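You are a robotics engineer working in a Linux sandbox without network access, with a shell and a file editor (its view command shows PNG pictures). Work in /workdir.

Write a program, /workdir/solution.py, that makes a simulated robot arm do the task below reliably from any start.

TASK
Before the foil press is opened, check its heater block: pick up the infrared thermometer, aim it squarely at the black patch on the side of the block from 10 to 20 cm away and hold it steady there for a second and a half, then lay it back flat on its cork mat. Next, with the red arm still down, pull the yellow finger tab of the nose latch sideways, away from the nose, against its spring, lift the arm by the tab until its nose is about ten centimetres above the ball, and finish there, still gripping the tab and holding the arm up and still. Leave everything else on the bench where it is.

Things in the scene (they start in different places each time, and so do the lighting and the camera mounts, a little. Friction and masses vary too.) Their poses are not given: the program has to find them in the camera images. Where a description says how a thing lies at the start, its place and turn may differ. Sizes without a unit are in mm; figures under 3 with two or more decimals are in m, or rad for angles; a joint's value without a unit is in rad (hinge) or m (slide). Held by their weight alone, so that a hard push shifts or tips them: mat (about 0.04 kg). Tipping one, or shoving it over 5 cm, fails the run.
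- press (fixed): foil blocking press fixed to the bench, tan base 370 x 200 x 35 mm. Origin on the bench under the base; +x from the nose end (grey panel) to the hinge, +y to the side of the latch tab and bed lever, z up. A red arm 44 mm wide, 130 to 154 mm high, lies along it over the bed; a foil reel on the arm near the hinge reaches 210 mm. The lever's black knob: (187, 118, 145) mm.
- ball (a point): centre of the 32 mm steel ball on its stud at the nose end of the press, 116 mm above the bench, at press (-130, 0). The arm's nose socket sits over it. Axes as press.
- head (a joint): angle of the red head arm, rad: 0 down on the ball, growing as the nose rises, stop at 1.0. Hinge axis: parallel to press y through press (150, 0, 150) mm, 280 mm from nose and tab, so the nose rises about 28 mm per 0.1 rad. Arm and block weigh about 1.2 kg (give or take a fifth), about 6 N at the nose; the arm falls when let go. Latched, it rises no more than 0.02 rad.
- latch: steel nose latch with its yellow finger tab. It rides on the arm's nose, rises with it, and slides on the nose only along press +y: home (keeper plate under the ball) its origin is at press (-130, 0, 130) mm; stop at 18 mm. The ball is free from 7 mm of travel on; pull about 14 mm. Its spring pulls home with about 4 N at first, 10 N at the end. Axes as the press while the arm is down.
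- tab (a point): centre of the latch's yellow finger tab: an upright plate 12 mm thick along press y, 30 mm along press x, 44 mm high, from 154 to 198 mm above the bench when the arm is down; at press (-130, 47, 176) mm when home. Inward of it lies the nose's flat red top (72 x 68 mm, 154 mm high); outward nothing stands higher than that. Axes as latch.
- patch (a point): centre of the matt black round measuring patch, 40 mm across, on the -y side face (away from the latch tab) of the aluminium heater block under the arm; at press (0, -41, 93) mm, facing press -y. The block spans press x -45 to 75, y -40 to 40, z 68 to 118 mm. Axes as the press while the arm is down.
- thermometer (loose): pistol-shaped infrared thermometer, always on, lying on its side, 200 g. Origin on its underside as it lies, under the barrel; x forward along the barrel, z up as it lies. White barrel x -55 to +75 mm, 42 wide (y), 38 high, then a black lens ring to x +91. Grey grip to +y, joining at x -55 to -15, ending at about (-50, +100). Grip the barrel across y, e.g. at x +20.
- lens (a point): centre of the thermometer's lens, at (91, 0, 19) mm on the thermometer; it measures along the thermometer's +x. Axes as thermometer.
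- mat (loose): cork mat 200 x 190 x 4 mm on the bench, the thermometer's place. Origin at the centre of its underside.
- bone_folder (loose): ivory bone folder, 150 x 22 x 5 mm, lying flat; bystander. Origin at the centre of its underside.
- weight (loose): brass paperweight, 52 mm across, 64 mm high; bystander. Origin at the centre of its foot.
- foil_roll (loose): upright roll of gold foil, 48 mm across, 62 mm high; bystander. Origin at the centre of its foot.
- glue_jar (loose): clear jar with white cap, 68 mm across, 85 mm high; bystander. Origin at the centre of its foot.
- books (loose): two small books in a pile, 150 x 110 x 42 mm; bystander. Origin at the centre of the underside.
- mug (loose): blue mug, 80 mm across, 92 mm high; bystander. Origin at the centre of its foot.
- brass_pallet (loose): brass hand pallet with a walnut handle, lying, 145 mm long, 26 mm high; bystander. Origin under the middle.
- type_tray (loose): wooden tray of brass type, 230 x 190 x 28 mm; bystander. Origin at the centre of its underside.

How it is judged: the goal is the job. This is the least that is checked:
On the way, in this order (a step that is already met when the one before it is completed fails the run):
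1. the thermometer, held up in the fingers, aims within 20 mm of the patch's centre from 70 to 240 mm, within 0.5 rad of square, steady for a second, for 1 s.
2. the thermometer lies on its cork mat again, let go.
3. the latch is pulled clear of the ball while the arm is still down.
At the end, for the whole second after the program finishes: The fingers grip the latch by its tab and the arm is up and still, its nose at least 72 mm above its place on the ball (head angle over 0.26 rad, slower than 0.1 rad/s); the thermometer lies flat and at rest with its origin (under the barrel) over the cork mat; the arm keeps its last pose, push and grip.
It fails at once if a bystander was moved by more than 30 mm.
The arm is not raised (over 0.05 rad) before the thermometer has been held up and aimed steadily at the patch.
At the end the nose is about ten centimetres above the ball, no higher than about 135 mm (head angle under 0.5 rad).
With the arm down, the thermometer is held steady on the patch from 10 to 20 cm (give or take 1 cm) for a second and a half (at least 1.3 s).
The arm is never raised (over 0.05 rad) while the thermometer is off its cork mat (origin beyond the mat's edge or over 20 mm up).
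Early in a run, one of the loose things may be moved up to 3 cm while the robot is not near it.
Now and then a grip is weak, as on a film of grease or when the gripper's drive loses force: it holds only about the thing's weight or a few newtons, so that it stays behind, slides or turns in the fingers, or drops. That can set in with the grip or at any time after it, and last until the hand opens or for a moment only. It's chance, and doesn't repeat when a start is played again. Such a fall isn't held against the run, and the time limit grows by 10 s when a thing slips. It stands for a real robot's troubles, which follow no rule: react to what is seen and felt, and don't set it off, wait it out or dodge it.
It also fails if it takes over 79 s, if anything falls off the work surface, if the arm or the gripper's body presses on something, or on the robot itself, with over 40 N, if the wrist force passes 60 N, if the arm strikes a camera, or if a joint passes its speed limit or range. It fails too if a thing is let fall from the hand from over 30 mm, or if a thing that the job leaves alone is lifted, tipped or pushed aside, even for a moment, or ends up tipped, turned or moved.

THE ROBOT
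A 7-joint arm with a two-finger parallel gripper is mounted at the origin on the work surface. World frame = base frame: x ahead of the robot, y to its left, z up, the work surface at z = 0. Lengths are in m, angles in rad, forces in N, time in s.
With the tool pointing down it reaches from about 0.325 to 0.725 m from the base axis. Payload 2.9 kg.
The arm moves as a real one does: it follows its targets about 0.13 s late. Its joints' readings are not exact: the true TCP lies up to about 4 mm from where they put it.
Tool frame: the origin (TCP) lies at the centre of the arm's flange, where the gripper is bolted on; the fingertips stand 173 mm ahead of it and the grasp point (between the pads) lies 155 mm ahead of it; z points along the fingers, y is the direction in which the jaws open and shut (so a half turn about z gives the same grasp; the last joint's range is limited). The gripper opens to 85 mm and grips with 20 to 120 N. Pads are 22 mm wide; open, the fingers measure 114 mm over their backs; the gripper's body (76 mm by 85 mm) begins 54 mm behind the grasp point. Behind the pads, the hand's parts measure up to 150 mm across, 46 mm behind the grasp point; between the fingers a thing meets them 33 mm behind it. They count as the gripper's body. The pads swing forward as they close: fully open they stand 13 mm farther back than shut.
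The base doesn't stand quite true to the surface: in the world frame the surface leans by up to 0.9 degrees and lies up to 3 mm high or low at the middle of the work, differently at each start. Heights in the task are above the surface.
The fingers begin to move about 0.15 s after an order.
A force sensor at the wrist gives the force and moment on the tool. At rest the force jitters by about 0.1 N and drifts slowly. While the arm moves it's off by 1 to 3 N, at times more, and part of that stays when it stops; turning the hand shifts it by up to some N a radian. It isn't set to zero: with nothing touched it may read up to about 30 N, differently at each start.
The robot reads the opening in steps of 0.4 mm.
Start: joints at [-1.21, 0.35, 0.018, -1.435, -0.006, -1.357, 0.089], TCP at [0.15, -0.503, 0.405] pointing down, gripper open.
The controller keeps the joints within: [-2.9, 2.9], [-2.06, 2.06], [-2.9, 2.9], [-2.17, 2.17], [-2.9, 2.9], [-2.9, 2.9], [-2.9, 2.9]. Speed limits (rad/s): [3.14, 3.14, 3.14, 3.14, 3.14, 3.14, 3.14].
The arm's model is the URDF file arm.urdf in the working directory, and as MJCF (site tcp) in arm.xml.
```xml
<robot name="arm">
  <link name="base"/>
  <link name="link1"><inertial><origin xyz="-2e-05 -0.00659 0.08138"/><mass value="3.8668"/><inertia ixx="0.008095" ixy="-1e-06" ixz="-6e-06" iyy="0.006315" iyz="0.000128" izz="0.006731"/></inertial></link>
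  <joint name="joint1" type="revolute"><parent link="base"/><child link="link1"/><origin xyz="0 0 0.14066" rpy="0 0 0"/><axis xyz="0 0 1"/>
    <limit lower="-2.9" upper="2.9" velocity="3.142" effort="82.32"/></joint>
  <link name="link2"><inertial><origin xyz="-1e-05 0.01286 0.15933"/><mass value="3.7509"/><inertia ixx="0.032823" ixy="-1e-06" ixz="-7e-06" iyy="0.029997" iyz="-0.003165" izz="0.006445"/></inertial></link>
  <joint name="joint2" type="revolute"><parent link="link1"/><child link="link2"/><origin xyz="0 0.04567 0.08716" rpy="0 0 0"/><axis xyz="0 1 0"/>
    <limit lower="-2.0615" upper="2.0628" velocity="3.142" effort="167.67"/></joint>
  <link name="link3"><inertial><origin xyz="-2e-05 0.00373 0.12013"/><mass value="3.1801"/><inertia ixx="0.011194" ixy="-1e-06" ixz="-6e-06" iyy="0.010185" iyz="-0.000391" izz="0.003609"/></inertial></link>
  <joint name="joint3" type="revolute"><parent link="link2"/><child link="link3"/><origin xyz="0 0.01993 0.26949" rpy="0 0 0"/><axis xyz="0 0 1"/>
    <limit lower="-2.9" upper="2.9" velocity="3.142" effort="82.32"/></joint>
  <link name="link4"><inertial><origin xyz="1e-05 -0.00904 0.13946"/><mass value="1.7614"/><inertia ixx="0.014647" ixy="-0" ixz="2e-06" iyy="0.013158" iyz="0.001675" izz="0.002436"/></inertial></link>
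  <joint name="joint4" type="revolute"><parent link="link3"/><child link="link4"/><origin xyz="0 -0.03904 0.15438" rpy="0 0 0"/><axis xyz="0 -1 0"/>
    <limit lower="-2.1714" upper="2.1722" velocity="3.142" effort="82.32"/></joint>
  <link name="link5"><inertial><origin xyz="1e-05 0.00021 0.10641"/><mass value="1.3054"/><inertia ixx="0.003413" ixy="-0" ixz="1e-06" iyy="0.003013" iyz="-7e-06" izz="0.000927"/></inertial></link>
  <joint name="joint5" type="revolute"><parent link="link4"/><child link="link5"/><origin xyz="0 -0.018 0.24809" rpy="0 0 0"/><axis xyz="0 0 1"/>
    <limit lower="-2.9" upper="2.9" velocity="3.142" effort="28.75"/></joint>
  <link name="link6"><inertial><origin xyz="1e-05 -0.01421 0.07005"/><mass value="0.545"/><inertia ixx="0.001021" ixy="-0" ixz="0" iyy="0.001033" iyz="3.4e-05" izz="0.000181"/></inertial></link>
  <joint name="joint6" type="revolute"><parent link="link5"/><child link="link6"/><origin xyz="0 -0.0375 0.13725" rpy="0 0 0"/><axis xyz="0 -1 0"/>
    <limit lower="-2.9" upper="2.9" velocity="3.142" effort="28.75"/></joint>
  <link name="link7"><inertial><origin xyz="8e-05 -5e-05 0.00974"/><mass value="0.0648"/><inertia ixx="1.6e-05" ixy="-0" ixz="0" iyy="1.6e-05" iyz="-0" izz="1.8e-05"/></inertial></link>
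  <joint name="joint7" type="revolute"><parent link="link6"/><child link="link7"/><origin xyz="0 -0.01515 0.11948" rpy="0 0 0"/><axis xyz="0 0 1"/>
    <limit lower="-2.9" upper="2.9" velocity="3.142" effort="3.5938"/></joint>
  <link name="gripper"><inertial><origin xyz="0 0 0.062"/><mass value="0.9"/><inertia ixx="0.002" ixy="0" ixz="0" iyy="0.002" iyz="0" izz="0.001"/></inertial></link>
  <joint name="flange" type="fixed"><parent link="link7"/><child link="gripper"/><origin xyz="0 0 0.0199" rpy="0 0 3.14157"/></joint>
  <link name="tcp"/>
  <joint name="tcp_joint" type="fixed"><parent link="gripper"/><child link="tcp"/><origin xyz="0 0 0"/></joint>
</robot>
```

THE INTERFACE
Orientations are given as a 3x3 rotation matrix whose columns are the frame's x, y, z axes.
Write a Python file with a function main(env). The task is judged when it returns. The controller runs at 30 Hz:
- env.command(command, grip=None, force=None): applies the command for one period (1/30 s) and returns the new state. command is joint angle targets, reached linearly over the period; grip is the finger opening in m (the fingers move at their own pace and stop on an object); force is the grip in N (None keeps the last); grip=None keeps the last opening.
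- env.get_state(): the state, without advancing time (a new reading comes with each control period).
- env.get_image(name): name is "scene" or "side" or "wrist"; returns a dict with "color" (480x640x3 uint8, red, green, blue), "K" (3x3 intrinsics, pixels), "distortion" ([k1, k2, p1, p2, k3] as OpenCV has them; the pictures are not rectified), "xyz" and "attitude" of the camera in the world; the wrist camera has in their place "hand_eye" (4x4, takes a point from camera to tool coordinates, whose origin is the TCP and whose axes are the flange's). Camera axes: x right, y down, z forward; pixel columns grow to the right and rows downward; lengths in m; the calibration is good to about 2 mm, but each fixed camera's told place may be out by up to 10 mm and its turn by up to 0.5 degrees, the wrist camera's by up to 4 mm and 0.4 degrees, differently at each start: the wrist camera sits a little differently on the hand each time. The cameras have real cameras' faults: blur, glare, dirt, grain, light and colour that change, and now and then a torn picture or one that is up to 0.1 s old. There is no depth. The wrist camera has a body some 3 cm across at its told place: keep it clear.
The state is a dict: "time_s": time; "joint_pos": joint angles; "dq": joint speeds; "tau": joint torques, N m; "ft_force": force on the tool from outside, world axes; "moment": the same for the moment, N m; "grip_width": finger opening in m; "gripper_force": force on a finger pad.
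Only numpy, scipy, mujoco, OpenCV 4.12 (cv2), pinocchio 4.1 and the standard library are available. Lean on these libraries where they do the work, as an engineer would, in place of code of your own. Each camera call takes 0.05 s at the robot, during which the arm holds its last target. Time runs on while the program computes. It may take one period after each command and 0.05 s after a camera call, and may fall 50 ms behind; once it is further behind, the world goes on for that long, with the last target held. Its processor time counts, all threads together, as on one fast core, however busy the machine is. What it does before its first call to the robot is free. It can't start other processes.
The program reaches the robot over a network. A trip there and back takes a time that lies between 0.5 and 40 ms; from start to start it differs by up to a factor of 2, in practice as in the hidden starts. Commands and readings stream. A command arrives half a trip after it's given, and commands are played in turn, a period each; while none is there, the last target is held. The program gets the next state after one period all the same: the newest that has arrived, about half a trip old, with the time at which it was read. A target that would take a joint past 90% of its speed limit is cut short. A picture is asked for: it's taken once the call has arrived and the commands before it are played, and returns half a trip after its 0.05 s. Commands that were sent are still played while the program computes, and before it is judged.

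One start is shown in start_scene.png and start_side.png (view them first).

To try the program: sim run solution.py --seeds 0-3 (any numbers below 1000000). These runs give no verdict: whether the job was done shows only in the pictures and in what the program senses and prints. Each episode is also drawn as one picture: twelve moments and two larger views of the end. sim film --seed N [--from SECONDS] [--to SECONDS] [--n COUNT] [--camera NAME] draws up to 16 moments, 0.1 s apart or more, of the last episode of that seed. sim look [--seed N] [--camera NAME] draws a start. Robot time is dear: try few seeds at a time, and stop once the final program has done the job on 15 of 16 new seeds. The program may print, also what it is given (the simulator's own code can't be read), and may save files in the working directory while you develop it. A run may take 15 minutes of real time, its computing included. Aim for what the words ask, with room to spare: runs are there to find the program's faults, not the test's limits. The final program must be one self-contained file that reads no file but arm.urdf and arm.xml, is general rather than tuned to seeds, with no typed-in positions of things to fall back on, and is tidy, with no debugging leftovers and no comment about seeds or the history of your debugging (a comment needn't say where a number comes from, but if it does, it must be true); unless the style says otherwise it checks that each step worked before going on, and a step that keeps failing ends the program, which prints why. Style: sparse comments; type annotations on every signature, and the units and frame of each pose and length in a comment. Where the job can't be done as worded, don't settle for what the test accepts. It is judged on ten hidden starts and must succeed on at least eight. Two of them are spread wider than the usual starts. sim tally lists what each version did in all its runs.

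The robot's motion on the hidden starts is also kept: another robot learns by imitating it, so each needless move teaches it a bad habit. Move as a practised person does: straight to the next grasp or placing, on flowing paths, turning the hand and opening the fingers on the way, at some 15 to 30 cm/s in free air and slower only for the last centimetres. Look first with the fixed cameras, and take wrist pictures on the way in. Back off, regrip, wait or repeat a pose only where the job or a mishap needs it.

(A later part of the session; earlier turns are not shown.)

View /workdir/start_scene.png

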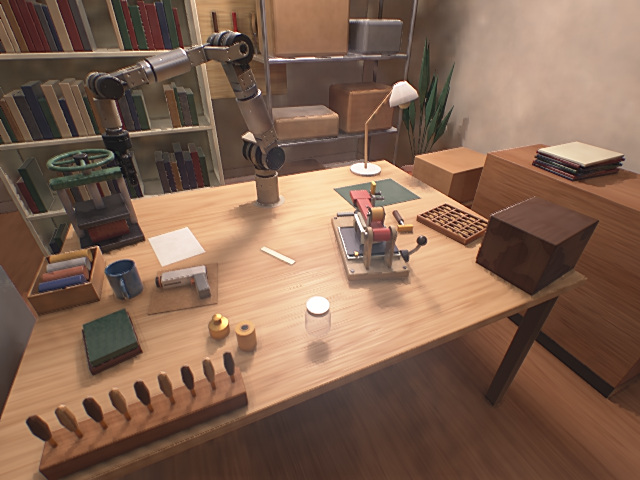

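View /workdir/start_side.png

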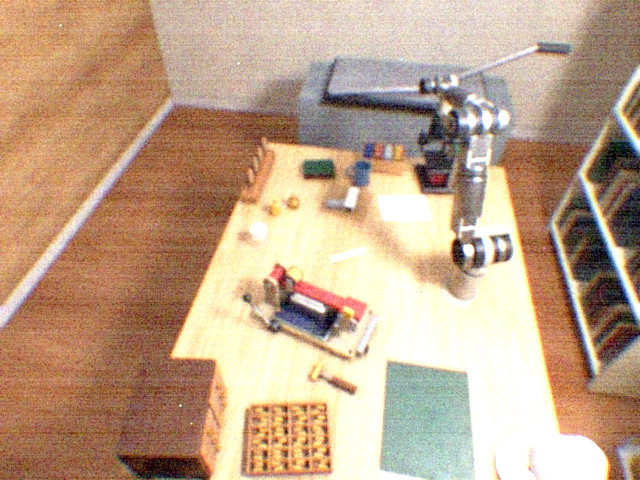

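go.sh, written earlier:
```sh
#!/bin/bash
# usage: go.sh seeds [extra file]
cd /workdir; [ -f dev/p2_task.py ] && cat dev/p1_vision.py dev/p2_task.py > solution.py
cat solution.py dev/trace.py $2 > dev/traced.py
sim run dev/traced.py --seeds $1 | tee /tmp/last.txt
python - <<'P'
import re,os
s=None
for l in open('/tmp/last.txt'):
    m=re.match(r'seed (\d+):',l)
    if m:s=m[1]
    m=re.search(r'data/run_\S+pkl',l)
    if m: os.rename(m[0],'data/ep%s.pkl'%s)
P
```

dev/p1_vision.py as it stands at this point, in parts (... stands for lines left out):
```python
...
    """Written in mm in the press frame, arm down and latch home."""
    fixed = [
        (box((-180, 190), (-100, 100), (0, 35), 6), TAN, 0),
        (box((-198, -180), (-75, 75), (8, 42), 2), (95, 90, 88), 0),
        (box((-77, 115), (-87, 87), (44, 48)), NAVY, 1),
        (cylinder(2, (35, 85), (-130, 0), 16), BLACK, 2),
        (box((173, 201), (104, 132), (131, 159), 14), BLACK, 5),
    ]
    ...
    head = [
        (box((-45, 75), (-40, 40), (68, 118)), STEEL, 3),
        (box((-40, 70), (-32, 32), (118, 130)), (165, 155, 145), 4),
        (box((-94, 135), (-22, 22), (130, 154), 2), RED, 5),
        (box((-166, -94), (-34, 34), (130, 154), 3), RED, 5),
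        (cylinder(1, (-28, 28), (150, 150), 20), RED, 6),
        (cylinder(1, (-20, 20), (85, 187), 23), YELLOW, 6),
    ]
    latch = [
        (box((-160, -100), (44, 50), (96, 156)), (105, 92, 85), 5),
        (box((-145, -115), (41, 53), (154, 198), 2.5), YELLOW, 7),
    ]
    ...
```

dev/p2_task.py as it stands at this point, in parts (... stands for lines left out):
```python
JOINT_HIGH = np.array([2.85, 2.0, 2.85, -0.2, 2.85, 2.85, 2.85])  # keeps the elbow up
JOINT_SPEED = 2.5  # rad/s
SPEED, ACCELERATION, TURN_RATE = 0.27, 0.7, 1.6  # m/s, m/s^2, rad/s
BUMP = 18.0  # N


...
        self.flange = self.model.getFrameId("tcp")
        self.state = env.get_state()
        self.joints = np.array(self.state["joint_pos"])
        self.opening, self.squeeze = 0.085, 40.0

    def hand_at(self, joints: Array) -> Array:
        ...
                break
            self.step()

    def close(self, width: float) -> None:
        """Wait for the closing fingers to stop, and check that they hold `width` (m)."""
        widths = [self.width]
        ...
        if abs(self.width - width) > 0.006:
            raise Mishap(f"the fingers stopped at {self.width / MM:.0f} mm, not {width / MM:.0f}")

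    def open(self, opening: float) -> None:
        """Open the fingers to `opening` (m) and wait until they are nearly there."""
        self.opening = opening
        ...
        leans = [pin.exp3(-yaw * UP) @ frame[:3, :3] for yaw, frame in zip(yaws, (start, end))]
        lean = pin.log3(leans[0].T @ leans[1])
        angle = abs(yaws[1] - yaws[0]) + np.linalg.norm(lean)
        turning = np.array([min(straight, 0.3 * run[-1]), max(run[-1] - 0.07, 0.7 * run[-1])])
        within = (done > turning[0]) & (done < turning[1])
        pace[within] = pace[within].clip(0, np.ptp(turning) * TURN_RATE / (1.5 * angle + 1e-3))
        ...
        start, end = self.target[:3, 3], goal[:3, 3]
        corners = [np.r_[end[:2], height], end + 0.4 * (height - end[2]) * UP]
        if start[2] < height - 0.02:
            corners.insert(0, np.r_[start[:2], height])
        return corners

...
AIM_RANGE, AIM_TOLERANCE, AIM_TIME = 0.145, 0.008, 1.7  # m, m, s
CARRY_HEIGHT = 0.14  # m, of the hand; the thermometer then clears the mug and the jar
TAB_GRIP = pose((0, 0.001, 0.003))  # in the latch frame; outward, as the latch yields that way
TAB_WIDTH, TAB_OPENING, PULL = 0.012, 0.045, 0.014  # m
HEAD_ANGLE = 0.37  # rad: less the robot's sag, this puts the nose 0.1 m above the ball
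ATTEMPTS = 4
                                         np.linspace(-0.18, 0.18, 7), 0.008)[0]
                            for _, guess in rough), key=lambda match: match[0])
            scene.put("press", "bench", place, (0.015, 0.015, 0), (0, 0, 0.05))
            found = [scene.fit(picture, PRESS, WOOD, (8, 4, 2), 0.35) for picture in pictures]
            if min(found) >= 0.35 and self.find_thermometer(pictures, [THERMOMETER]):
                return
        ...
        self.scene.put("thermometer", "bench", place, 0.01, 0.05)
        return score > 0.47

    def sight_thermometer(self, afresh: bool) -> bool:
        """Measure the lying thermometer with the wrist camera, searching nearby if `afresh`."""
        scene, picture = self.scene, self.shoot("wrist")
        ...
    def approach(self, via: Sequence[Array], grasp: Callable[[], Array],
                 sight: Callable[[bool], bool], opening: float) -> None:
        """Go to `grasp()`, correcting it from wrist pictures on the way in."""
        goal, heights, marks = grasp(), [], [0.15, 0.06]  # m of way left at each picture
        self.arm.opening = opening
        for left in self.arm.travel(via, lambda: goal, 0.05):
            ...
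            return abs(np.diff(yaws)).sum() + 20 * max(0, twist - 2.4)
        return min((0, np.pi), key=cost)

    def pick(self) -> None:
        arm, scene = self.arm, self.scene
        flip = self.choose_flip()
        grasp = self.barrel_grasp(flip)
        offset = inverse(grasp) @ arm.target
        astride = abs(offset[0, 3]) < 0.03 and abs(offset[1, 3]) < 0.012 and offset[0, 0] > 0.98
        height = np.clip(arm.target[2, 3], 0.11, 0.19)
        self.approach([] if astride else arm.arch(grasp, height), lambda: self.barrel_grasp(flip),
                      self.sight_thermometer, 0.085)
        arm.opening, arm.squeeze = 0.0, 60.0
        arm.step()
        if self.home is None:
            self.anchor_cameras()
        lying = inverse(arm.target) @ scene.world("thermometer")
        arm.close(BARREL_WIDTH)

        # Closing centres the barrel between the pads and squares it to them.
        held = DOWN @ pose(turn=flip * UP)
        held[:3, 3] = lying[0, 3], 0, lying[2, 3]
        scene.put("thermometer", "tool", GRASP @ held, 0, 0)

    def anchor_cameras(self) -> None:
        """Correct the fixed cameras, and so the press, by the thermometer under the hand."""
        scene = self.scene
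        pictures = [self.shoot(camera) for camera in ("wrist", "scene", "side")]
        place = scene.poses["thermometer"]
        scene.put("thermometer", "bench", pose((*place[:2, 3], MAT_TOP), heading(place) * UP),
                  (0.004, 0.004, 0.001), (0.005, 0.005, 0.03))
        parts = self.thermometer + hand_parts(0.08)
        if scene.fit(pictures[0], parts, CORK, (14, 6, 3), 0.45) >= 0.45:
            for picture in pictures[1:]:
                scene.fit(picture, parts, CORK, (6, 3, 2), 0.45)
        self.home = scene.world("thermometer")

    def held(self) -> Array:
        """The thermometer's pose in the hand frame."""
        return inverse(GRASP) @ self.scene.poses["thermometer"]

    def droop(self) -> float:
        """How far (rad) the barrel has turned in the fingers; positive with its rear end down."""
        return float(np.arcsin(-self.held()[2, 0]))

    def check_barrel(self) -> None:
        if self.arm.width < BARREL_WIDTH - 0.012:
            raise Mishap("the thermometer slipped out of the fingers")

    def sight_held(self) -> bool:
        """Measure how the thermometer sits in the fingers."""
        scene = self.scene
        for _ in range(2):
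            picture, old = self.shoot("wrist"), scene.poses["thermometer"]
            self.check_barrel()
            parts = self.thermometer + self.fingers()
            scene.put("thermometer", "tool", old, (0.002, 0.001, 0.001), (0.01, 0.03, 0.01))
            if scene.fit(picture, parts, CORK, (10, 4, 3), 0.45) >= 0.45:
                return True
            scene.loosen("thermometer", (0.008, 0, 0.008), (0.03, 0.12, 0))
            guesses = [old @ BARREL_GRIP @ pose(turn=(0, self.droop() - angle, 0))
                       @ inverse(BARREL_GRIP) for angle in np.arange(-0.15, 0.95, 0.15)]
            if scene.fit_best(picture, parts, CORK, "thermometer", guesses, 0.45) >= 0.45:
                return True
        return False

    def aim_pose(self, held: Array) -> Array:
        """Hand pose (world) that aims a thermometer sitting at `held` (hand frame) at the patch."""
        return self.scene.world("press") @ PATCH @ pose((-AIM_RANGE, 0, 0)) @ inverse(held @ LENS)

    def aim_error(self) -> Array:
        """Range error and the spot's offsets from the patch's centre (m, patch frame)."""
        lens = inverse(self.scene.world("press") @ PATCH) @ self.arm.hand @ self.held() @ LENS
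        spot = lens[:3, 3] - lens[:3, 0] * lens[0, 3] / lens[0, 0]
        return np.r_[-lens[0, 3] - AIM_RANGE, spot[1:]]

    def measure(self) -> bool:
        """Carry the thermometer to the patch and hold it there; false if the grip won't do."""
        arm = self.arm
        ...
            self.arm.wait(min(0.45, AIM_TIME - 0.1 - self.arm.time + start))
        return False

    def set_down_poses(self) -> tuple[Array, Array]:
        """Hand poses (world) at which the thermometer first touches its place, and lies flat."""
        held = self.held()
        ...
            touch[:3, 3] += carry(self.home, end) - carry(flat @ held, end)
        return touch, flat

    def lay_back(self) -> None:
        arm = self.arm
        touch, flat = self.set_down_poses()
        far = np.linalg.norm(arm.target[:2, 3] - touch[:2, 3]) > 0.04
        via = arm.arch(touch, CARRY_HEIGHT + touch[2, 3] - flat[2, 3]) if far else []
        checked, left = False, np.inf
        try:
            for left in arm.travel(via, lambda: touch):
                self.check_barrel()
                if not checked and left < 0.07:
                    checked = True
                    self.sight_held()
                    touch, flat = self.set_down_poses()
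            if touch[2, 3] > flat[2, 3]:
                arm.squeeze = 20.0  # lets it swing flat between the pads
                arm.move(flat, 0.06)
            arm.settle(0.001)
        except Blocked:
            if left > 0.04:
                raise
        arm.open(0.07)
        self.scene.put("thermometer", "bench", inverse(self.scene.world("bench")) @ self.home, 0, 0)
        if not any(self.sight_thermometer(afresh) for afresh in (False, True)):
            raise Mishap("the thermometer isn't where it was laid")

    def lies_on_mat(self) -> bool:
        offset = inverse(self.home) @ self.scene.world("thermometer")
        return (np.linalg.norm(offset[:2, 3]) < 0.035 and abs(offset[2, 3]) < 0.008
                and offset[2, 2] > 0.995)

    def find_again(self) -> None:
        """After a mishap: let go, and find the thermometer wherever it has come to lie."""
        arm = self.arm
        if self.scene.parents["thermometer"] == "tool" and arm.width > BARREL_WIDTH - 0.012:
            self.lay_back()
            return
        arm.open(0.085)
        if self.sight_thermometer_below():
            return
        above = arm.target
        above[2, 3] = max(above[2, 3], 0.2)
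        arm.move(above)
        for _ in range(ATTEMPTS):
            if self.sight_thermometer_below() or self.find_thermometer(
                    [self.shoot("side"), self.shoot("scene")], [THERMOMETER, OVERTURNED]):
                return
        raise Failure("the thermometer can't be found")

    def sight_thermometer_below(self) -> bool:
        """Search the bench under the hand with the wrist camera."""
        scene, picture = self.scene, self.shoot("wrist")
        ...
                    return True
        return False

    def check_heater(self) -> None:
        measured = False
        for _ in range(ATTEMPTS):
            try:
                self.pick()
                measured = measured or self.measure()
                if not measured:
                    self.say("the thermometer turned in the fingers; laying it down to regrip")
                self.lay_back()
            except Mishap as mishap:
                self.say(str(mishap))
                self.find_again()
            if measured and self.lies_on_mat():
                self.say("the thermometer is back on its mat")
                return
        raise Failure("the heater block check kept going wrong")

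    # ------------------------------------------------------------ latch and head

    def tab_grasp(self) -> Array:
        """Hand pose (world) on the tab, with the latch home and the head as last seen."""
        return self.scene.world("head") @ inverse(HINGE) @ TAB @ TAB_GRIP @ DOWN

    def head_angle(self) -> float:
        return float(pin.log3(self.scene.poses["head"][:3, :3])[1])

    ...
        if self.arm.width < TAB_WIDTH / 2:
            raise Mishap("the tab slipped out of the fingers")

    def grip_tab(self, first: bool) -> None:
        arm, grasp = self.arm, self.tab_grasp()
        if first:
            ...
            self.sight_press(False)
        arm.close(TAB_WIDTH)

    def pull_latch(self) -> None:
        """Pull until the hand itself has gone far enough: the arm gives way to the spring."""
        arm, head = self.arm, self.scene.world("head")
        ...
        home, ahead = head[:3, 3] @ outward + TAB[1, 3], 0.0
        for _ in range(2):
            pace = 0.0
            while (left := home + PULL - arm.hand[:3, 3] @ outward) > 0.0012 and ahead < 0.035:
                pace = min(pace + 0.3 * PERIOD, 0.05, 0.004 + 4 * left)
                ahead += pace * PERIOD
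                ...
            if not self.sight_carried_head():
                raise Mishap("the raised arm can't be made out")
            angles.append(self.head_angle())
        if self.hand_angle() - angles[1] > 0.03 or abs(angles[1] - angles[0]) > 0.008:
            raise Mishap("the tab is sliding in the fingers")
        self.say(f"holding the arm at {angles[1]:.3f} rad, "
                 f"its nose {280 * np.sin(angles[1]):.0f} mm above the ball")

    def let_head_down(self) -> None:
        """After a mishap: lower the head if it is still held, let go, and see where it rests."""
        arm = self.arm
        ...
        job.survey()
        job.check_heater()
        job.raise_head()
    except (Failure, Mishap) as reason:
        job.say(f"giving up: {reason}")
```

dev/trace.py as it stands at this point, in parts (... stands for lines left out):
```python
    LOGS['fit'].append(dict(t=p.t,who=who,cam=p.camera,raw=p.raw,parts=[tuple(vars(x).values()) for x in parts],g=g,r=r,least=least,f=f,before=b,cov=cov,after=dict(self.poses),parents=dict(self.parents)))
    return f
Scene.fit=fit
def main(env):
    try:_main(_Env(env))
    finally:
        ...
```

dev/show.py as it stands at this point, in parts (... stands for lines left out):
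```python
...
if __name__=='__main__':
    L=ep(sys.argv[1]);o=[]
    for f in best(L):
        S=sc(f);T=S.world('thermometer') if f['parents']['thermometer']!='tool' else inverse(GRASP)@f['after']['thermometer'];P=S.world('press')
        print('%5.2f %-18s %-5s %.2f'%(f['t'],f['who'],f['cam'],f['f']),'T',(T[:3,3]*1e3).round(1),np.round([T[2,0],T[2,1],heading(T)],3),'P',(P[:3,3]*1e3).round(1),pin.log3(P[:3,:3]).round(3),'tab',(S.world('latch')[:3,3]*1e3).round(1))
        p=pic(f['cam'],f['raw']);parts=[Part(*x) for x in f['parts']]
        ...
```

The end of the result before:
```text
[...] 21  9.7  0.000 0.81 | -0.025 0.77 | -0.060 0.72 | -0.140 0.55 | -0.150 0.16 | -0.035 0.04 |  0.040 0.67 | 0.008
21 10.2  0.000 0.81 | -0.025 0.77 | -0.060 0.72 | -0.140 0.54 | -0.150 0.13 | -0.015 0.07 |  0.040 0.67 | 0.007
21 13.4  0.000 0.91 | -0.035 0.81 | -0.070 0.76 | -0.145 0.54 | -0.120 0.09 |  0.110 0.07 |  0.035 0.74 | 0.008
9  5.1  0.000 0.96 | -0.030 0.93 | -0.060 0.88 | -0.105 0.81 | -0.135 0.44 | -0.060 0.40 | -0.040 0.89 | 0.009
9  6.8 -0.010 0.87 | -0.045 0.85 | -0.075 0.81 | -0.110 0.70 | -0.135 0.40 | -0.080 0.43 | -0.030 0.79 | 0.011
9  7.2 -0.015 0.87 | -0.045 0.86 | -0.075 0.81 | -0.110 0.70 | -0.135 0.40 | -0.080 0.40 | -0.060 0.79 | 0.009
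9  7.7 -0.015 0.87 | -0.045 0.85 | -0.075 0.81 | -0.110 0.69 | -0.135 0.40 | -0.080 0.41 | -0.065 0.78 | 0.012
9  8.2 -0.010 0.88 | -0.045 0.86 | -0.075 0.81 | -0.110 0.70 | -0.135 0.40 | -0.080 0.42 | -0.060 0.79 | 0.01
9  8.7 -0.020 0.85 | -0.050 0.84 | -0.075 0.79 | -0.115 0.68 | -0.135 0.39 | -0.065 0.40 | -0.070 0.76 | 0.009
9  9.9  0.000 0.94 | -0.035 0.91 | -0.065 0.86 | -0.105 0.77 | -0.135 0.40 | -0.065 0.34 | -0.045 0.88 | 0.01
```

```bash
cd /workdir/dev; export OMP_NUM_THREADS=1 OPENBLAS_NUM_THREADS=1; cat > opt2.py <<'E'
from show import *
P0=dict(bx=-77,by=87,bz=48,ar=2,nr=3,nz=130,tr=2.5,py0=44,py1=50,pz0=96,pz1=156,px=30,sr=16,blr=0,pn=-198,pny=75,pnz=42,base=6)
def build(p):
    ps=copy.deepcopy(PRESS);H=HINGE[:3,3];T=TAB[:3,3]
    ps[0].corners=box((-180,190),(-100,100),(0,35),p['base']);ps[1].corners=box((p['pn'],-180),(-p['pny'],p['pny']),(8,p['pnz']),2)
    ps[2].corners=box((p['bx'],115),(-p['by'],p['by']),(p['bz']-2,p['bz']));ps[3].corners=cylinder(2,(35,85),(-130,0),p['sr'])
    ps[7].corners=box((-45,75),(-40,40),(68,118),max(p['blr'],0))-H
    ps[9].corners=box((-94,135),(-22,22),(130,154),p['ar'])-H;ps[10].corners=box((-166,-94),(-34,34),(p['nz'],154),p['nr'])-H
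    ps[13].corners=box((-130-p['px'],-130+p['px']),(p['py0'],p['py1']),(p['pz0'],p['pz1']))-T;ps[14].corners=box((-145,-115),(41,53),(154,198),p['tr'])-T
    return ps
F=[]
for s in (3,0,16,21,9):
    B=[f for f in best(ep(s)) if f['who'] in('sight_press','sight_head*')]
    for f in B[1:4]+B[-1:]: F.append((f,pic('wrist',f['raw']),[Part(x[0],x[1],x[2],x[3]+2,x[4]) for x in f['parts'] if x[0]=='tool']))
def one(parts,f,p,hand):
    S=sc(f);S.loosen('tool',.002,.005);S.loosen('latch',(0,.001*(f['who']!='sight_press'),0),0)
    q=S.fit(p,parts+hand,WOOD,(6,3),0);e=S.trace(p,parts+hand,WOOD,4)
    return (e.strengths*np.exp(-.5*(e.offsets/1.2)**2)).max(1).mean(),S,q
def score(p):
    parts=build(p);return np.mean([one(parts,*x)[0] for x in F])
p=dict(P0);b=score(p);print(b)
for it in range(2):
    for k in p:
        d=(1 if it==0 else .5)*(2 if k in('pz0','pny','pnz','pn') else 1)
        for sg in(1,-1):
            moved=False
            while True:
                q=dict(p);q[k]+=sg*d;v=score(q)
                if v>b+5e-4:p,b,moved=q,v,True
                else:break
            if moved:break
    print(round(b,3),p,flush=True)
parts=build(p);print(np.round([one(parts,*x)[2] for x in F],2))
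save('/tmp/a.png',tile([overlay(one(parts,*x)[1],x[1],parts+x[2],WOOD,2,(160,0,480,480)) for x in (F[1],F[3],F[9],F[18])],2))
E
time python opt2.py
```

View /tmp/a.png

```text
0.3635491072378397
0.43 {'bx': -74, 'by': 90, 'bz': 48, 'ar': 3, 'nr': 3, 'nz': 131, 'tr': 2.5, 'py0': 44, 'py1': 52, 'pz0': 96, 'pz1': 156, 'px': 30, 'sr': 18, 'blr': 0, 'pn': -196, 'pny': 75, 'pnz': 42, 'base': 6}
0.43 {'bx': -74, 'by': 90, 'bz': 48, 'ar': 3, 'nr': 3, 'nz': 131, 'tr': 2.5, 'py0': 44, 'py1': 52, 'pz0': 96, 'pz1': 156, 'px': 30, 'sr': 18, 'blr': 0, 'pn': -196, 'pny': 75, 'pnz': 42, 'base': 6}
[0.54 0.63 0.61 0.58 0.57 0.6  0.62 0.55 0.53 0.54 0.57 0.57 0.55 0.63 0.56 0.57 0.57 0.65 0.65 0.61]

real	0m37.618s
user	0m37.213s
sys	0m0.372s
```

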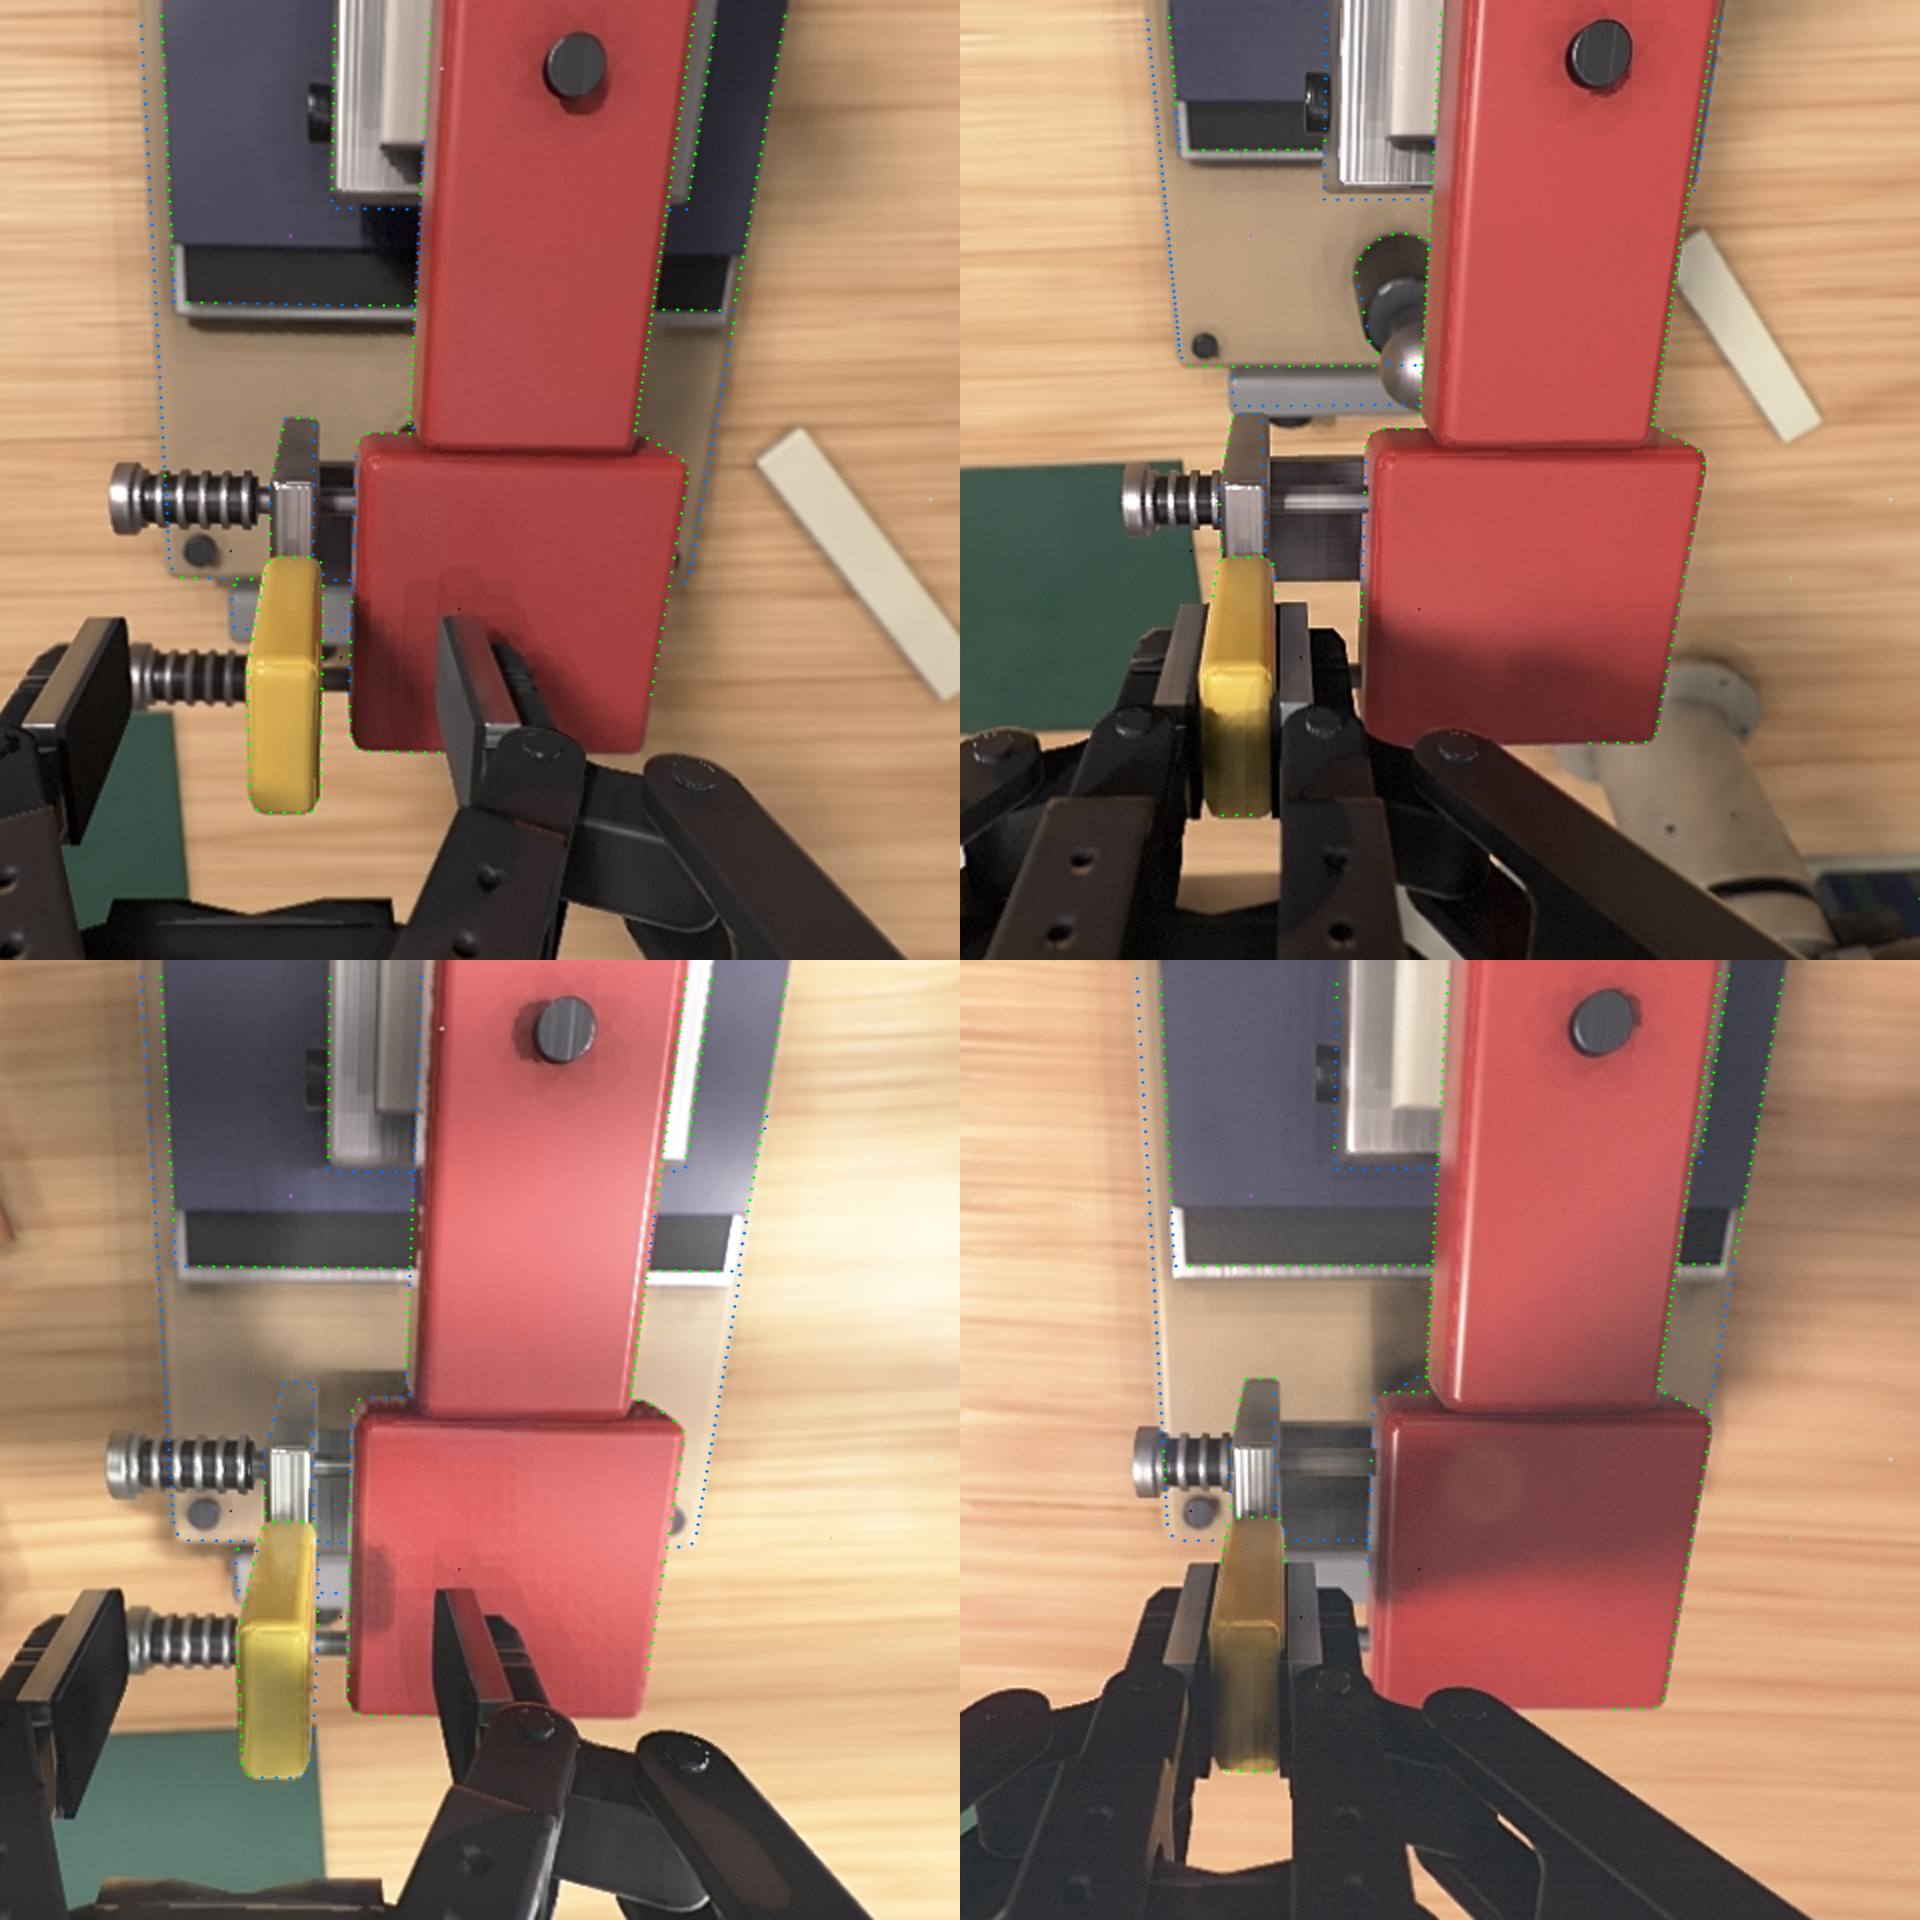

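```bash
cd /workdir/dev; export OMP_NUM_THREADS=1 OPENBLAS_NUM_THREADS=1; python - <<'E'
s=open('p1_vision.py').read()
for a,b in [("box((-77, 115), (-87, 87), (44, 48))","box((-74, 114), (-89, 89), (46, 48))"),("(130, 154), 2)","(130, 154), 3)"),("(-160, -100), (44, 50)","(-160, -100), (44, 52)"),("(-130, 0), 16)","(-130, 0), 18)"),("(-198, -180)","(-196, -180)")]:
    assert a in s;s=s.replace(a,b)
open('p1_vision.py','w').write(s)

s=open('p2_task.py').read()
def sub(a,b):
    global s
    assert s.count(a)==1,a;s=s.replace(a,b)
def between(a,b,new):
    global s
    i=s.index(a);j=s.index(b,i);s=s[:i]+new+s[j:]
between("    def close(self","    def open(self",'''    def start_closing(self) -> None:
        """Close softly: at full force, pads that meet a thing askew would jerk the last joint."""
        self.opening, self.squeeze = 0.0, SOFT_GRIP
        self.step()

    def finish_closing(self, width: float) -> None:
        """Wait for the fingers to stop, check that they hold `width` (m), then grip firmly."""
        for _ in range(45):
            before = self.width
            self.step()
            if before - self.width < 0.001 and self.width < width + 0.006:
                break
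        if abs(self.width - width) > 0.006:
            raise Mishap(f"the fingers stopped at {self.width / MM:.0f} mm, not {width / MM:.0f}")
        for self.squeeze in np.linspace(SOFT_GRIP, FIRM_GRIP, 5)[1:]:
            self.step()

''')
sub("BUMP = 18.0  # N","SOFT_GRIP, FIRM_GRIP, BUMP = 20.0, 60.0, 18.0  # N")
sub("self.opening, self.squeeze = 0.085, 40.0","self.opening, self.squeeze = 0.085, SOFT_GRIP")
sub("max(run[-1] - 0.07, 0.7 * run[-1])","max(run[-1] - 0.11, 0.7 * run[-1])")
sub("corners.insert(0, np.r_[start[:2], height])","corners.insert(0, np.r_[start[:2], min(height, start[2] + 0.14)])")
sub("TAB_WIDTH, TAB_OPENING, PULL = 0.012, 0.045, 0.014  # m","TAB_WIDTH, TAB_OPENING, PULL = 0.012, 0.06, 0.014  # m")
sub('''in the world frame

        self.scene.put("bench"''','''in the world frame
        self.baseline: Picture | None = None  # the thermometer as gripped, while it is held

        self.scene.put("bench"''')
sub("WOOD, (8, 4, 2), 0.35)","WOOD, (10, 7, 7), 0.35)")
sub("[0.15, 0.06]","[0.14, 0.05]")
between("    def pick(self)","    def aim_pose",'''    def pick(self) -> None:
        arm, scene = self.arm, self.scene
        flip = self.choose_flip()
        grasp = self.barrel_grasp(flip)
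        offset = inverse(grasp) @ arm.target
        astride = abs(offset[0, 3]) < 0.03 and abs(offset[1, 3]) < 0.012 and offset[0, 0] > 0.98
        height = np.clip(arm.target[2, 3], 0.11, 0.19)
        self.approach([] if astride else arm.arch(grasp, height), lambda: self.barrel_grasp(flip),
                      self.sight_thermometer, 0.085)
        arm.start_closing()
        if self.home is None:
            self.anchor_cameras()
        lying = inverse(arm.target) @ scene.world("thermometer")
        arm.finish_closing(BARREL_WIDTH)

        # Closing centres the barrel between the pads and squares it to them.
        held = DOWN @ pose(turn=flip * UP)
        held[:3, 3] = lying[0, 3], 0, lying[2, 3]
        scene.put("pinch", "tool", GRASP @ held @ BARREL_GRIP, 0, 0)
        scene.put("thermometer", "pinch", inverse(BARREL_GRIP), 0, 0)
        self.baseline = self.shoot("wrist")

    def anchor_cameras(self) -> None:
        """Correct the fixed cameras, and so the press, by the hand and the thermometer under it."""
        scene = self.scene
        wrist, *fixed = [self.shoot(camera) for camera in ("wrist", "scene", "side")]
        place = scene.poses["thermometer"]
        scene.put("thermometer", "bench", pose((*place[:2, 3], MAT_TOP), heading(place) * UP),
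                  (0.004, 0.004, 0.001), (0.005, 0.005, 0.03))
        scene.fit(wrist, self.thermometer + hand_parts(0.08), CORK, (14, 6, 3), 0.45)
        for picture in fixed:
            scene.fit(picture, self.thermometer + GRIPPER, WOOD, (12, 12), 0.25)
        self.home = scene.world("thermometer")

    def held(self) -> Array:
        """The thermometer's pose in the hand frame."""
        return inverse(GRASP) @ self.scene.poses["pinch"] @ inverse(BARREL_GRIP)

    def droop(self) -> float:
        """How far (rad) the barrel has turned in the fingers; positive with its rear end down."""
        return float(np.arcsin(-self.held()[2, 0]))

    def check_barrel(self) -> None:
        if self.arm.width < BARREL_WIDTH - 0.012:
            self.baseline = None
            raise Mishap("the thermometer slipped out of the fingers")

    def sits_as_gripped(self) -> bool:
        """Whether the thermometer is unmoved in the fingers; if not, measure how it sits now."""
        scene, parts = self.scene, self.thermometer + hand_parts(BARREL_WIDTH)
        for _ in range(2):
            picture = self.shoot("wrist")
            self.check_barrel()
            turn, likeness = scene.turn_since(self.baseline, picture, parts, "pinch")
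            if abs(turn) < 0.04 and likeness > 0.5:
                return True
        upright = scene.poses["pinch"] @ pose(turn=(0, self.droop(), 0))
        guesses = [upright @ pose((0, 0, -slide), (0, -droop, 0))
                   for slide in (0, 0.008) for droop in np.arange(0, 0.95, 0.15)]
        scene.put("pinch", "tool", scene.poses["pinch"], (0.006, 0.001, 0.004), (0.02, 0.1, 0.01))
        scene.fit_best(picture, parts, CORK, "pinch", guesses, 0.4)
        return False

    def check_seat(self) -> None:
        if not self.sits_as_gripped():
            raise Mishap(f"the thermometer has shifted in the fingers (by {self.droop():.2f} rad)")

''')
between("    def measure(self)","    def set_down_poses",'''    def measure(self) -> None:
        """Carry the thermometer to the patch and hold it there."""
        arm = self.arm
        aim = self.aim_pose(self.held())
        via = [np.r_[p[:2, 3], CARRY_HEIGHT] for p in (arm.target, aim)]
        checked = False
        for _ in arm.travel(via, lambda: aim, 0.07):
            self.check_barrel()
            if not checked and arm.hand[2, 3] > 0.06:
                checked = True
                self.check_seat()
        arm.settle(0.001)
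        end = arm.time + AIM_TIME
        while arm.time < end:
            arm.wait(min(0.4, end - arm.time))
            self.check_seat()
        error = self.aim_error()
        if np.linalg.norm(error) > AIM_TOLERANCE:
            raise Mishap(f"the hand stands {np.linalg.norm(error) / MM:.0f} mm off its aim")
        self.say(f"held on the patch from {(AIM_RANGE + error[0]) / MM:.0f} mm")

''')
between("    def lay_back","    def sight_thermometer_below",'''    def lay_back(self) -> None:
        arm = self.arm
        touch, flat = self.set_down_poses()
        far = np.linalg.norm(arm.target[:2, 3] - touch[:2, 3]) > 0.04
        via = arm.arch(touch, CARRY_HEIGHT + touch[2, 3] - flat[2, 3]) if far else []
        checked, left = False, np.inf
        try:
            for left in arm.travel(via, lambda: touch, 0.04):
                self.check_barrel()
                if not checked and left < 0.07:
                    checked = True
                    if not self.sits_as_gripped():
                        touch, flat = self.set_down_poses()
            if touch[2, 3] > flat[2, 3]:
                arm.squeeze = SOFT_GRIP  # lets it swing flat between the pads
                arm.move(flat, 0.06)
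            arm.settle(0.001)
        except Blocked:
            if left > 0.04:
                raise
        self.baseline = None
        arm.open(0.07)
        self.scene.put("thermometer", "bench", inverse(self.scene.world("bench")) @ self.home, 0, 0)
        if not (any(self.sight_thermometer(afresh) for afresh in (False, True))
                and self.lies_on_mat()):
            raise Mishap("the thermometer isn't lying where it was put")

    def lies_on_mat(self) -> bool:
        offset = inverse(self.home) @ self.scene.world("thermometer")
        return (np.linalg.norm(offset[:2, 3]) < 0.035 and abs(offset[2, 3]) < 0.008
                and offset[2, 2] > 0.995)

    def find_again(self) -> None:
        """After a mishap, find the thermometer wherever it has come to lie."""
        arm = self.arm
        arm.open(0.085)
        if self.sight_thermometer_below():
            return
        above = arm.target
        above[2, 3] = max(above[2, 3], 0.2)
        arm.move(above)
        for _ in range(ATTEMPTS):
            if self.sight_thermometer_below() or self.find_thermometer(
                    [self.shoot("side"), self.shoot("scene")], [THERMOMETER, OVERTURNED]):
                return
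        raise Failure("the thermometer can't be found")

''')
between("    def check_heater","    # ------------------------------------------------------------ latch",'''    def check_heater(self) -> None:
        measured, located, mishaps = False, True, 0
        while not (measured and located and self.lies_on_mat()):
            try:
                if self.baseline is not None:
                    self.lay_back()
                    located = True
                elif not located:
                    self.find_again()
                    located = True
                else:
                    located = False
                    self.pick()
                    if not measured:
                        self.measure()
                        measured = True
            except Mishap as mishap:
                self.say(str(mishap))
                mishaps += 1
                if mishaps > ATTEMPTS:
                    raise Failure("the heater block check keeps going wrong") from mishap
        self.say("the thermometer is back on its mat")

''')
between("    def grip_tab","    def pull_latch",'''    def reach_tab(self) -> None:
        for _ in range(ATTEMPTS):
            grasp = self.tab_grasp()
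            try:
                self.approach(self.arm.arch(grasp, grasp[2, 3] + 0.14), self.tab_grasp,
                              self.sight_press, TAB_OPENING)
                return
            except Mishap as mishap:
                self.say(str(mishap))
        raise Failure("the tab can't be reached")

''')
sub("> 0.0012 and ahead","> 0.0005 and ahead")
sub("abs(angles[1] - angles[0]) > 0.008:\n            raise Mishap(\"the tab is sliding in the fingers\")","angles[0] - angles[1] > 0.012:\n            raise Mishap(\"the tab is sliding in the fingers\")\n        if self.arm.state[\"gripper_force\"] < SOFT_GRIP:\n            raise Mishap(\"the grip on the tab has gone slack\")")
between("    def let_head_down","def main",'''    def return_to_tab(self) -> None:
        """After a mishap: lower the head if it is still held, let go, and line up afresh."""
        arm = self.arm
        if TAB_WIDTH / 2 < arm.width < 2 * TAB_WIDTH:
            try:
                self.swing(-self.head_angle() if self.sight_carried_head() else -self.hand_angle())
            except Mishap as mishap:
                self.say(str(mishap))
        arm.open(TAB_OPENING)
        if not self.sight_head(np.arange(0, 0.22, 0.03), 0):
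            raise Mishap("the press's arm can't be made out")
        grasp = self.tab_grasp()
        high = arm.target[2, 3] > grasp[2, 3] + 0.06
        for _ in arm.travel([carry(grasp, -0.05 * UP)] if high else [], lambda: grasp):
            pass
        arm.settle(0.0015)

    def raise_head(self) -> None:
        self.reach_tab()
        for attempt in range(ATTEMPTS):
            try:
                if attempt:
                    self.return_to_tab()
                self.arm.start_closing()
                if not attempt:
                    self.sight_press(False)
                self.arm.finish_closing(TAB_WIDTH)
                self.pull_latch()
                self.swing(HEAD_ANGLE - self.head_angle())
                self.confirm_raised()
                return
            except Mishap as mishap:
                self.say(str(mishap))
        raise Failure("lifting the arm by its tab keeps going wrong")


''')
sub("    except (Failure, Mishap) as reason:","    except Failure as reason:")
open('p2_task.py','w').write(s)

s=open('trace.py').read()
s=s.replace("def main(env):","""_ts=Scene.turn_since
def ts(self,b,p,parts,name):
    r=_ts(self,b,p,parts,name)
    LOGS['fit'].append(dict(t=p.t,who='seat %.3f'%r[0],turn=r[0],cam=p.camera,raw=p.raw,base=b.raw,parts=[tuple(vars(x).values()) for x in parts],g=CORK,f=r[1],before=dict(self.poses),cov=self.covariance.copy(),after=dict(self.poses),parents=dict(self.parents)))
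    return r
Scene.turn_since=ts
def main(env):""")
open('trace.py','w').write(s)
s=open('show.py').read()
s=s.replace("T=S.world('thermometer') if f['parents']['thermometer']!='tool' else inverse(GRASP)@f['after']['thermometer']","T=S.world('thermometer') if f['parents']['thermometer']=='bench' else inverse(S.world('tool')@GRASP)@S.world('thermometer')")
open('show.py','w').write(s)
E
cat > summ.py <<'E'
from show import *
for s in sys.argv[1:]:
    L=ep(s);B=best(L);w=lambda n:[f for f in B if f['who'].startswith(n)]
    fs=lambda n:' '.join('%.2f'%f['f'] for f in w(n))
    print('==',s,'survey',fs('survey'),'| therm',fs('sight_thermometer'),'| anchor',fs('anchor'),'| press',fs('sight_press'),'| head',fs('sight_head'))
    print('   seat',' '.join('%.3f/%.2f'%(f['turn'],f['f']) for f in w('seat')))
    if not w('sight_press') or not w('seat'):continue
    truth=sc(w('sight_press')[-1]).world('press');C=L['cmd'];t=np.array([c[2]['time_s'] for c in C]);H=np.array([fk(c[2]['joint_pos'])@GRASP for c in C])
    best_f=min(w('seat'),key=lambda f:np.linalg.norm((inverse(truth@PATCH)@sc(f).world('thermometer')@LENS)[:3,3]-(-AIM_RANGE,0,0)))
    l=inverse(truth@PATCH)@sc(best_f).world('thermometer')@LENS;spot=l[:3,3]-l[:3,0]*l[0,3]/l[0,0]
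    v=np.linalg.norm(np.diff(H[:,:3,3],axis=0),axis=1)/np.maximum(np.diff(t),1e-3);near=np.linalg.norm(H[:,:3,3]-H[abs(t-best_f['t']).argmin(),:3,3],axis=1)<.0015
    f=w('sight_press')[-1];g=inverse(sc(f).world('latch'))@sc(f).world('tool')@GRASP;e=sc(w('sight_head')[-1]) if w('sight_head') else sc(f)
    a=sc(w('anchor')[0]);ga=inverse(a.world('thermometer'))@a.world('tool')@GRASP
    print('   aim range %.0f spot'%(-l[0,3]*1e3),(spot[1:]*1e3).round(1),'angle %.3f still %.2fs'%(np.arccos(l[0,0]),np.ptp(t[near])),'| barrel',(ga[:3,3]*1e3).round(1),'| tab',(g[:3,3]*1e3).round(1),'yaw %.3f'%heading(g),'| end latch %.1f'%((HINGE@e.poses['latch']-TAB)[1,3]*1e3),'vmax %.2f'%np.percentile(v,98))
E
./go.sh 0,9,2,5,11,19; python summ.py 0 9 2 5 11 19
```

```text
seed 0: ran (20.49 s, 0.34 s of it while the program computed)
  peaks (forces smoothed over 0.04 s; joint_speed as a share of its limit): {'wrist_N': 24.45, 'joint_speed': 0.44}
  printed:
      8.2 s  held on the patch from 145 mm
     11.4 s  the thermometer is back on its mat
     16.9 s  latch pulled 13.7 mm
     19.0 s  holding the arm at 0.356 rad, its nose 98 mm above the ball
    data/run_1799221782_23210.pkl
seed 9: ran (19.56 s, 0.32 s of it while the program computed)
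  peaks (forces smoothed over 0.04 s; joint_speed as a share of its limit): {'wrist_N': 20.86, 'joint_speed': 0.3}
  printed:
      8.4 s  held on the patch from 145 mm
     11.1 s  the thermometer is back on its mat
     16.1 s  latch pulled 13.8 mm
     18.2 s  holding the arm at 0.364 rad, its nose 100 mm above the ball
    data/run_1799221782_23206.pkl
seed 2: ran (19.33 s, 0.32 s of it while the program computed)
  peaks (forces smoothed over 0.04 s; joint_speed as a share of its limit): {'wrist_N': 24.17, 'joint_speed': 0.38}
  printed:
      8.5 s  held on the patch from 145 mm
     10.9 s  the thermometer is back on its mat
     15.8 s  latch pulled 13.6 mm
     17.9 s  holding the arm at 0.367 rad, its nose 100 mm above the ball
    data/run_1799221782_23211.pkl
seed 5: ran (19.37 s, 0.34 s of it while the program computed)
  peaks (forces smoothed over 0.04 s; joint_speed as a share of its limit): {'wrist_N': 19.35, 'joint_speed': 0.45}
  printed:
      8.1 s  held on the patch from 145 mm
     10.8 s  the thermometer is back on its mat
     15.8 s  latch pulled 13.4 mm
     17.9 s  holding the arm at 0.362 rad, its nose 99 mm above the ball
    data/run_1799221781_23208.pkl
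seed 11: ran (20.19 s, 0.45 s of it while the program computed)
  peaks (forces smoothed over 0.04 s; joint_speed as a share of its limit): {'wrist_N': 18.17, 'joint_speed': 0.43}
  printed:
      8.4 s  held on the patch from 145 mm
     11.3 s  the thermometer is back on its mat
     16.7 s  latch pulled 14.0 mm
     18.8 s  holding the arm at 0.365 rad, its nose 100 mm above the ball
    data/run_1799221830_27758.pkl
seed 19: ran (18.97 s, 0.28 s of it while the program computed)
  peaks (forces smoothed over 0.04 s; joint_speed as a share of its limit): {'wrist_N': 16.56, 'joint_speed': 0.44}
  printed:
      8.4 s  held on the patch from 145 mm
     10.9 s  the thermometer is back on its mat
     15.5 s  latch pulled 14.2 mm
     17.6 s  holding the arm at 0.362 rad, its nose 99 mm above the ball
    data/run_1799221830_27762.pkl
seed 0 drawn, picture: /workdir/pics/film_37_0.png
seed 2 drawn, picture: /workdir/pics/film_37_2.png
seed 5 drawn, picture: /workdir/pics/film_37_5.png
seed 9 drawn, picture: /workdir/pics/film_37_9.png
seed 11 drawn, picture: /workdir/pics/film_37_11.png
seed 19 drawn, picture: /workdir/pics/film_37_19.png
6 run
== 0 survey 0.89 0.62 0.60 | therm 0.69 0.78 0.74 | anchor 0.72 0.54 0.50 | press 0.46 0.51 0.52 | head 0.59 0.56 0.57
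   seat 0.000/0.89 0.000/0.63 0.000/0.63 0.000/0.63 0.000/0.63 -0.030/0.75
   aim range 142 spot [-0.9 -0.2] angle 0.007 still 2.08s | barrel [16.7  0.  23.8] | tab [ 0.4 -0.9  1.9] yaw 0.004 | end latch 15.9 vmax 0.28
== 9 survey 0.97 0.56 0.63 | therm 0.73 0.84 0.81 | anchor 0.78 0.69 0.57 | press 0.51 0.57 0.63 | head 0.62 0.60 0.61
   seat 0.000/0.90 0.000/0.84 0.000/0.84 0.000/0.84 0.000/0.84 0.000/0.88
   aim range 143 spot [-3.5  1.2] angle 0.005 still 0.42s | barrel [14.9  0.3 23. ] | tab [0.1 1.  2.5] yaw 0.001 | end latch 17.3 vmax 0.27
== 2 survey 1.00 0.59 0.67 | therm 0.81 0.84 0.79 | anchor 0.78 0.73 0.60 | press 0.58 0.60 0.65 | head 0.61 0.63 0.63
   seat 0.000/0.85 0.000/0.84 0.000/0.84 0.000/0.84 0.000/0.84 0.000/0.82
   aim range 142 spot [-5.3  0.3] angle 0.002 still 2.14s | barrel [16.2  0.3 23.5] | tab [-0.1  1.2  2.4] yaw 0.001 | end latch 16.5 vmax 0.28
== 5 survey 0.86 0.44 0.60 | therm 0.75 0.84 0.72 | anchor 0.77 0.62 0.41 | press 0.51 0.57 0.61 | head 0.63 0.57 0.56
   seat 0.000/0.93 0.000/0.87 0.000/0.87 0.000/0.87 0.000/0.87 -0.010/0.91
   aim range 143 spot [-2.9 -1.7] angle 0.004 still 2.05s | barrel [16.5  0.7 22. ] | tab [-0.8  1.1  2.6] yaw 0.003 | end latch 17.3 vmax 0.28
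== 11 survey 0.89 0.59 0.67 | therm 0.56 0.71 0.69 | anchor 0.60 0.54 0.40 | press 0.48 0.56 0.55 | head 0.58 0.51 0.53
   seat 0.000/0.89 0.000/0.84 0.000/0.84 0.000/0.84 0.000/0.84 0.000/0.86
   aim range 144 spot [-6.9  3.5] angle 0.011 still 2.20s | barrel [14.8  1.  22.2] | tab [-0.4 -0.1  2.4] yaw 0.001 | end latch 18.0 vmax 0.28
== 19 survey 0.97 0.47 0.72 | therm 0.70 0.69 0.70 | anchor 0.66 0.60 0.38 | press 0.62 0.56 0.56 | head 0.56 0.58 0.58
   seat 0.000/0.93 0.000/0.77 0.000/0.76 0.000/0.76 0.000/0.76 0.000/0.89
   aim range 146 spot [-3.5  1.8] angle 0.003 still 2.05s | barrel [15.3  0.2 23.6] | tab [0.1 1.  4.6] yaw -0.000 | end latch 16.7 vmax 0.27
```

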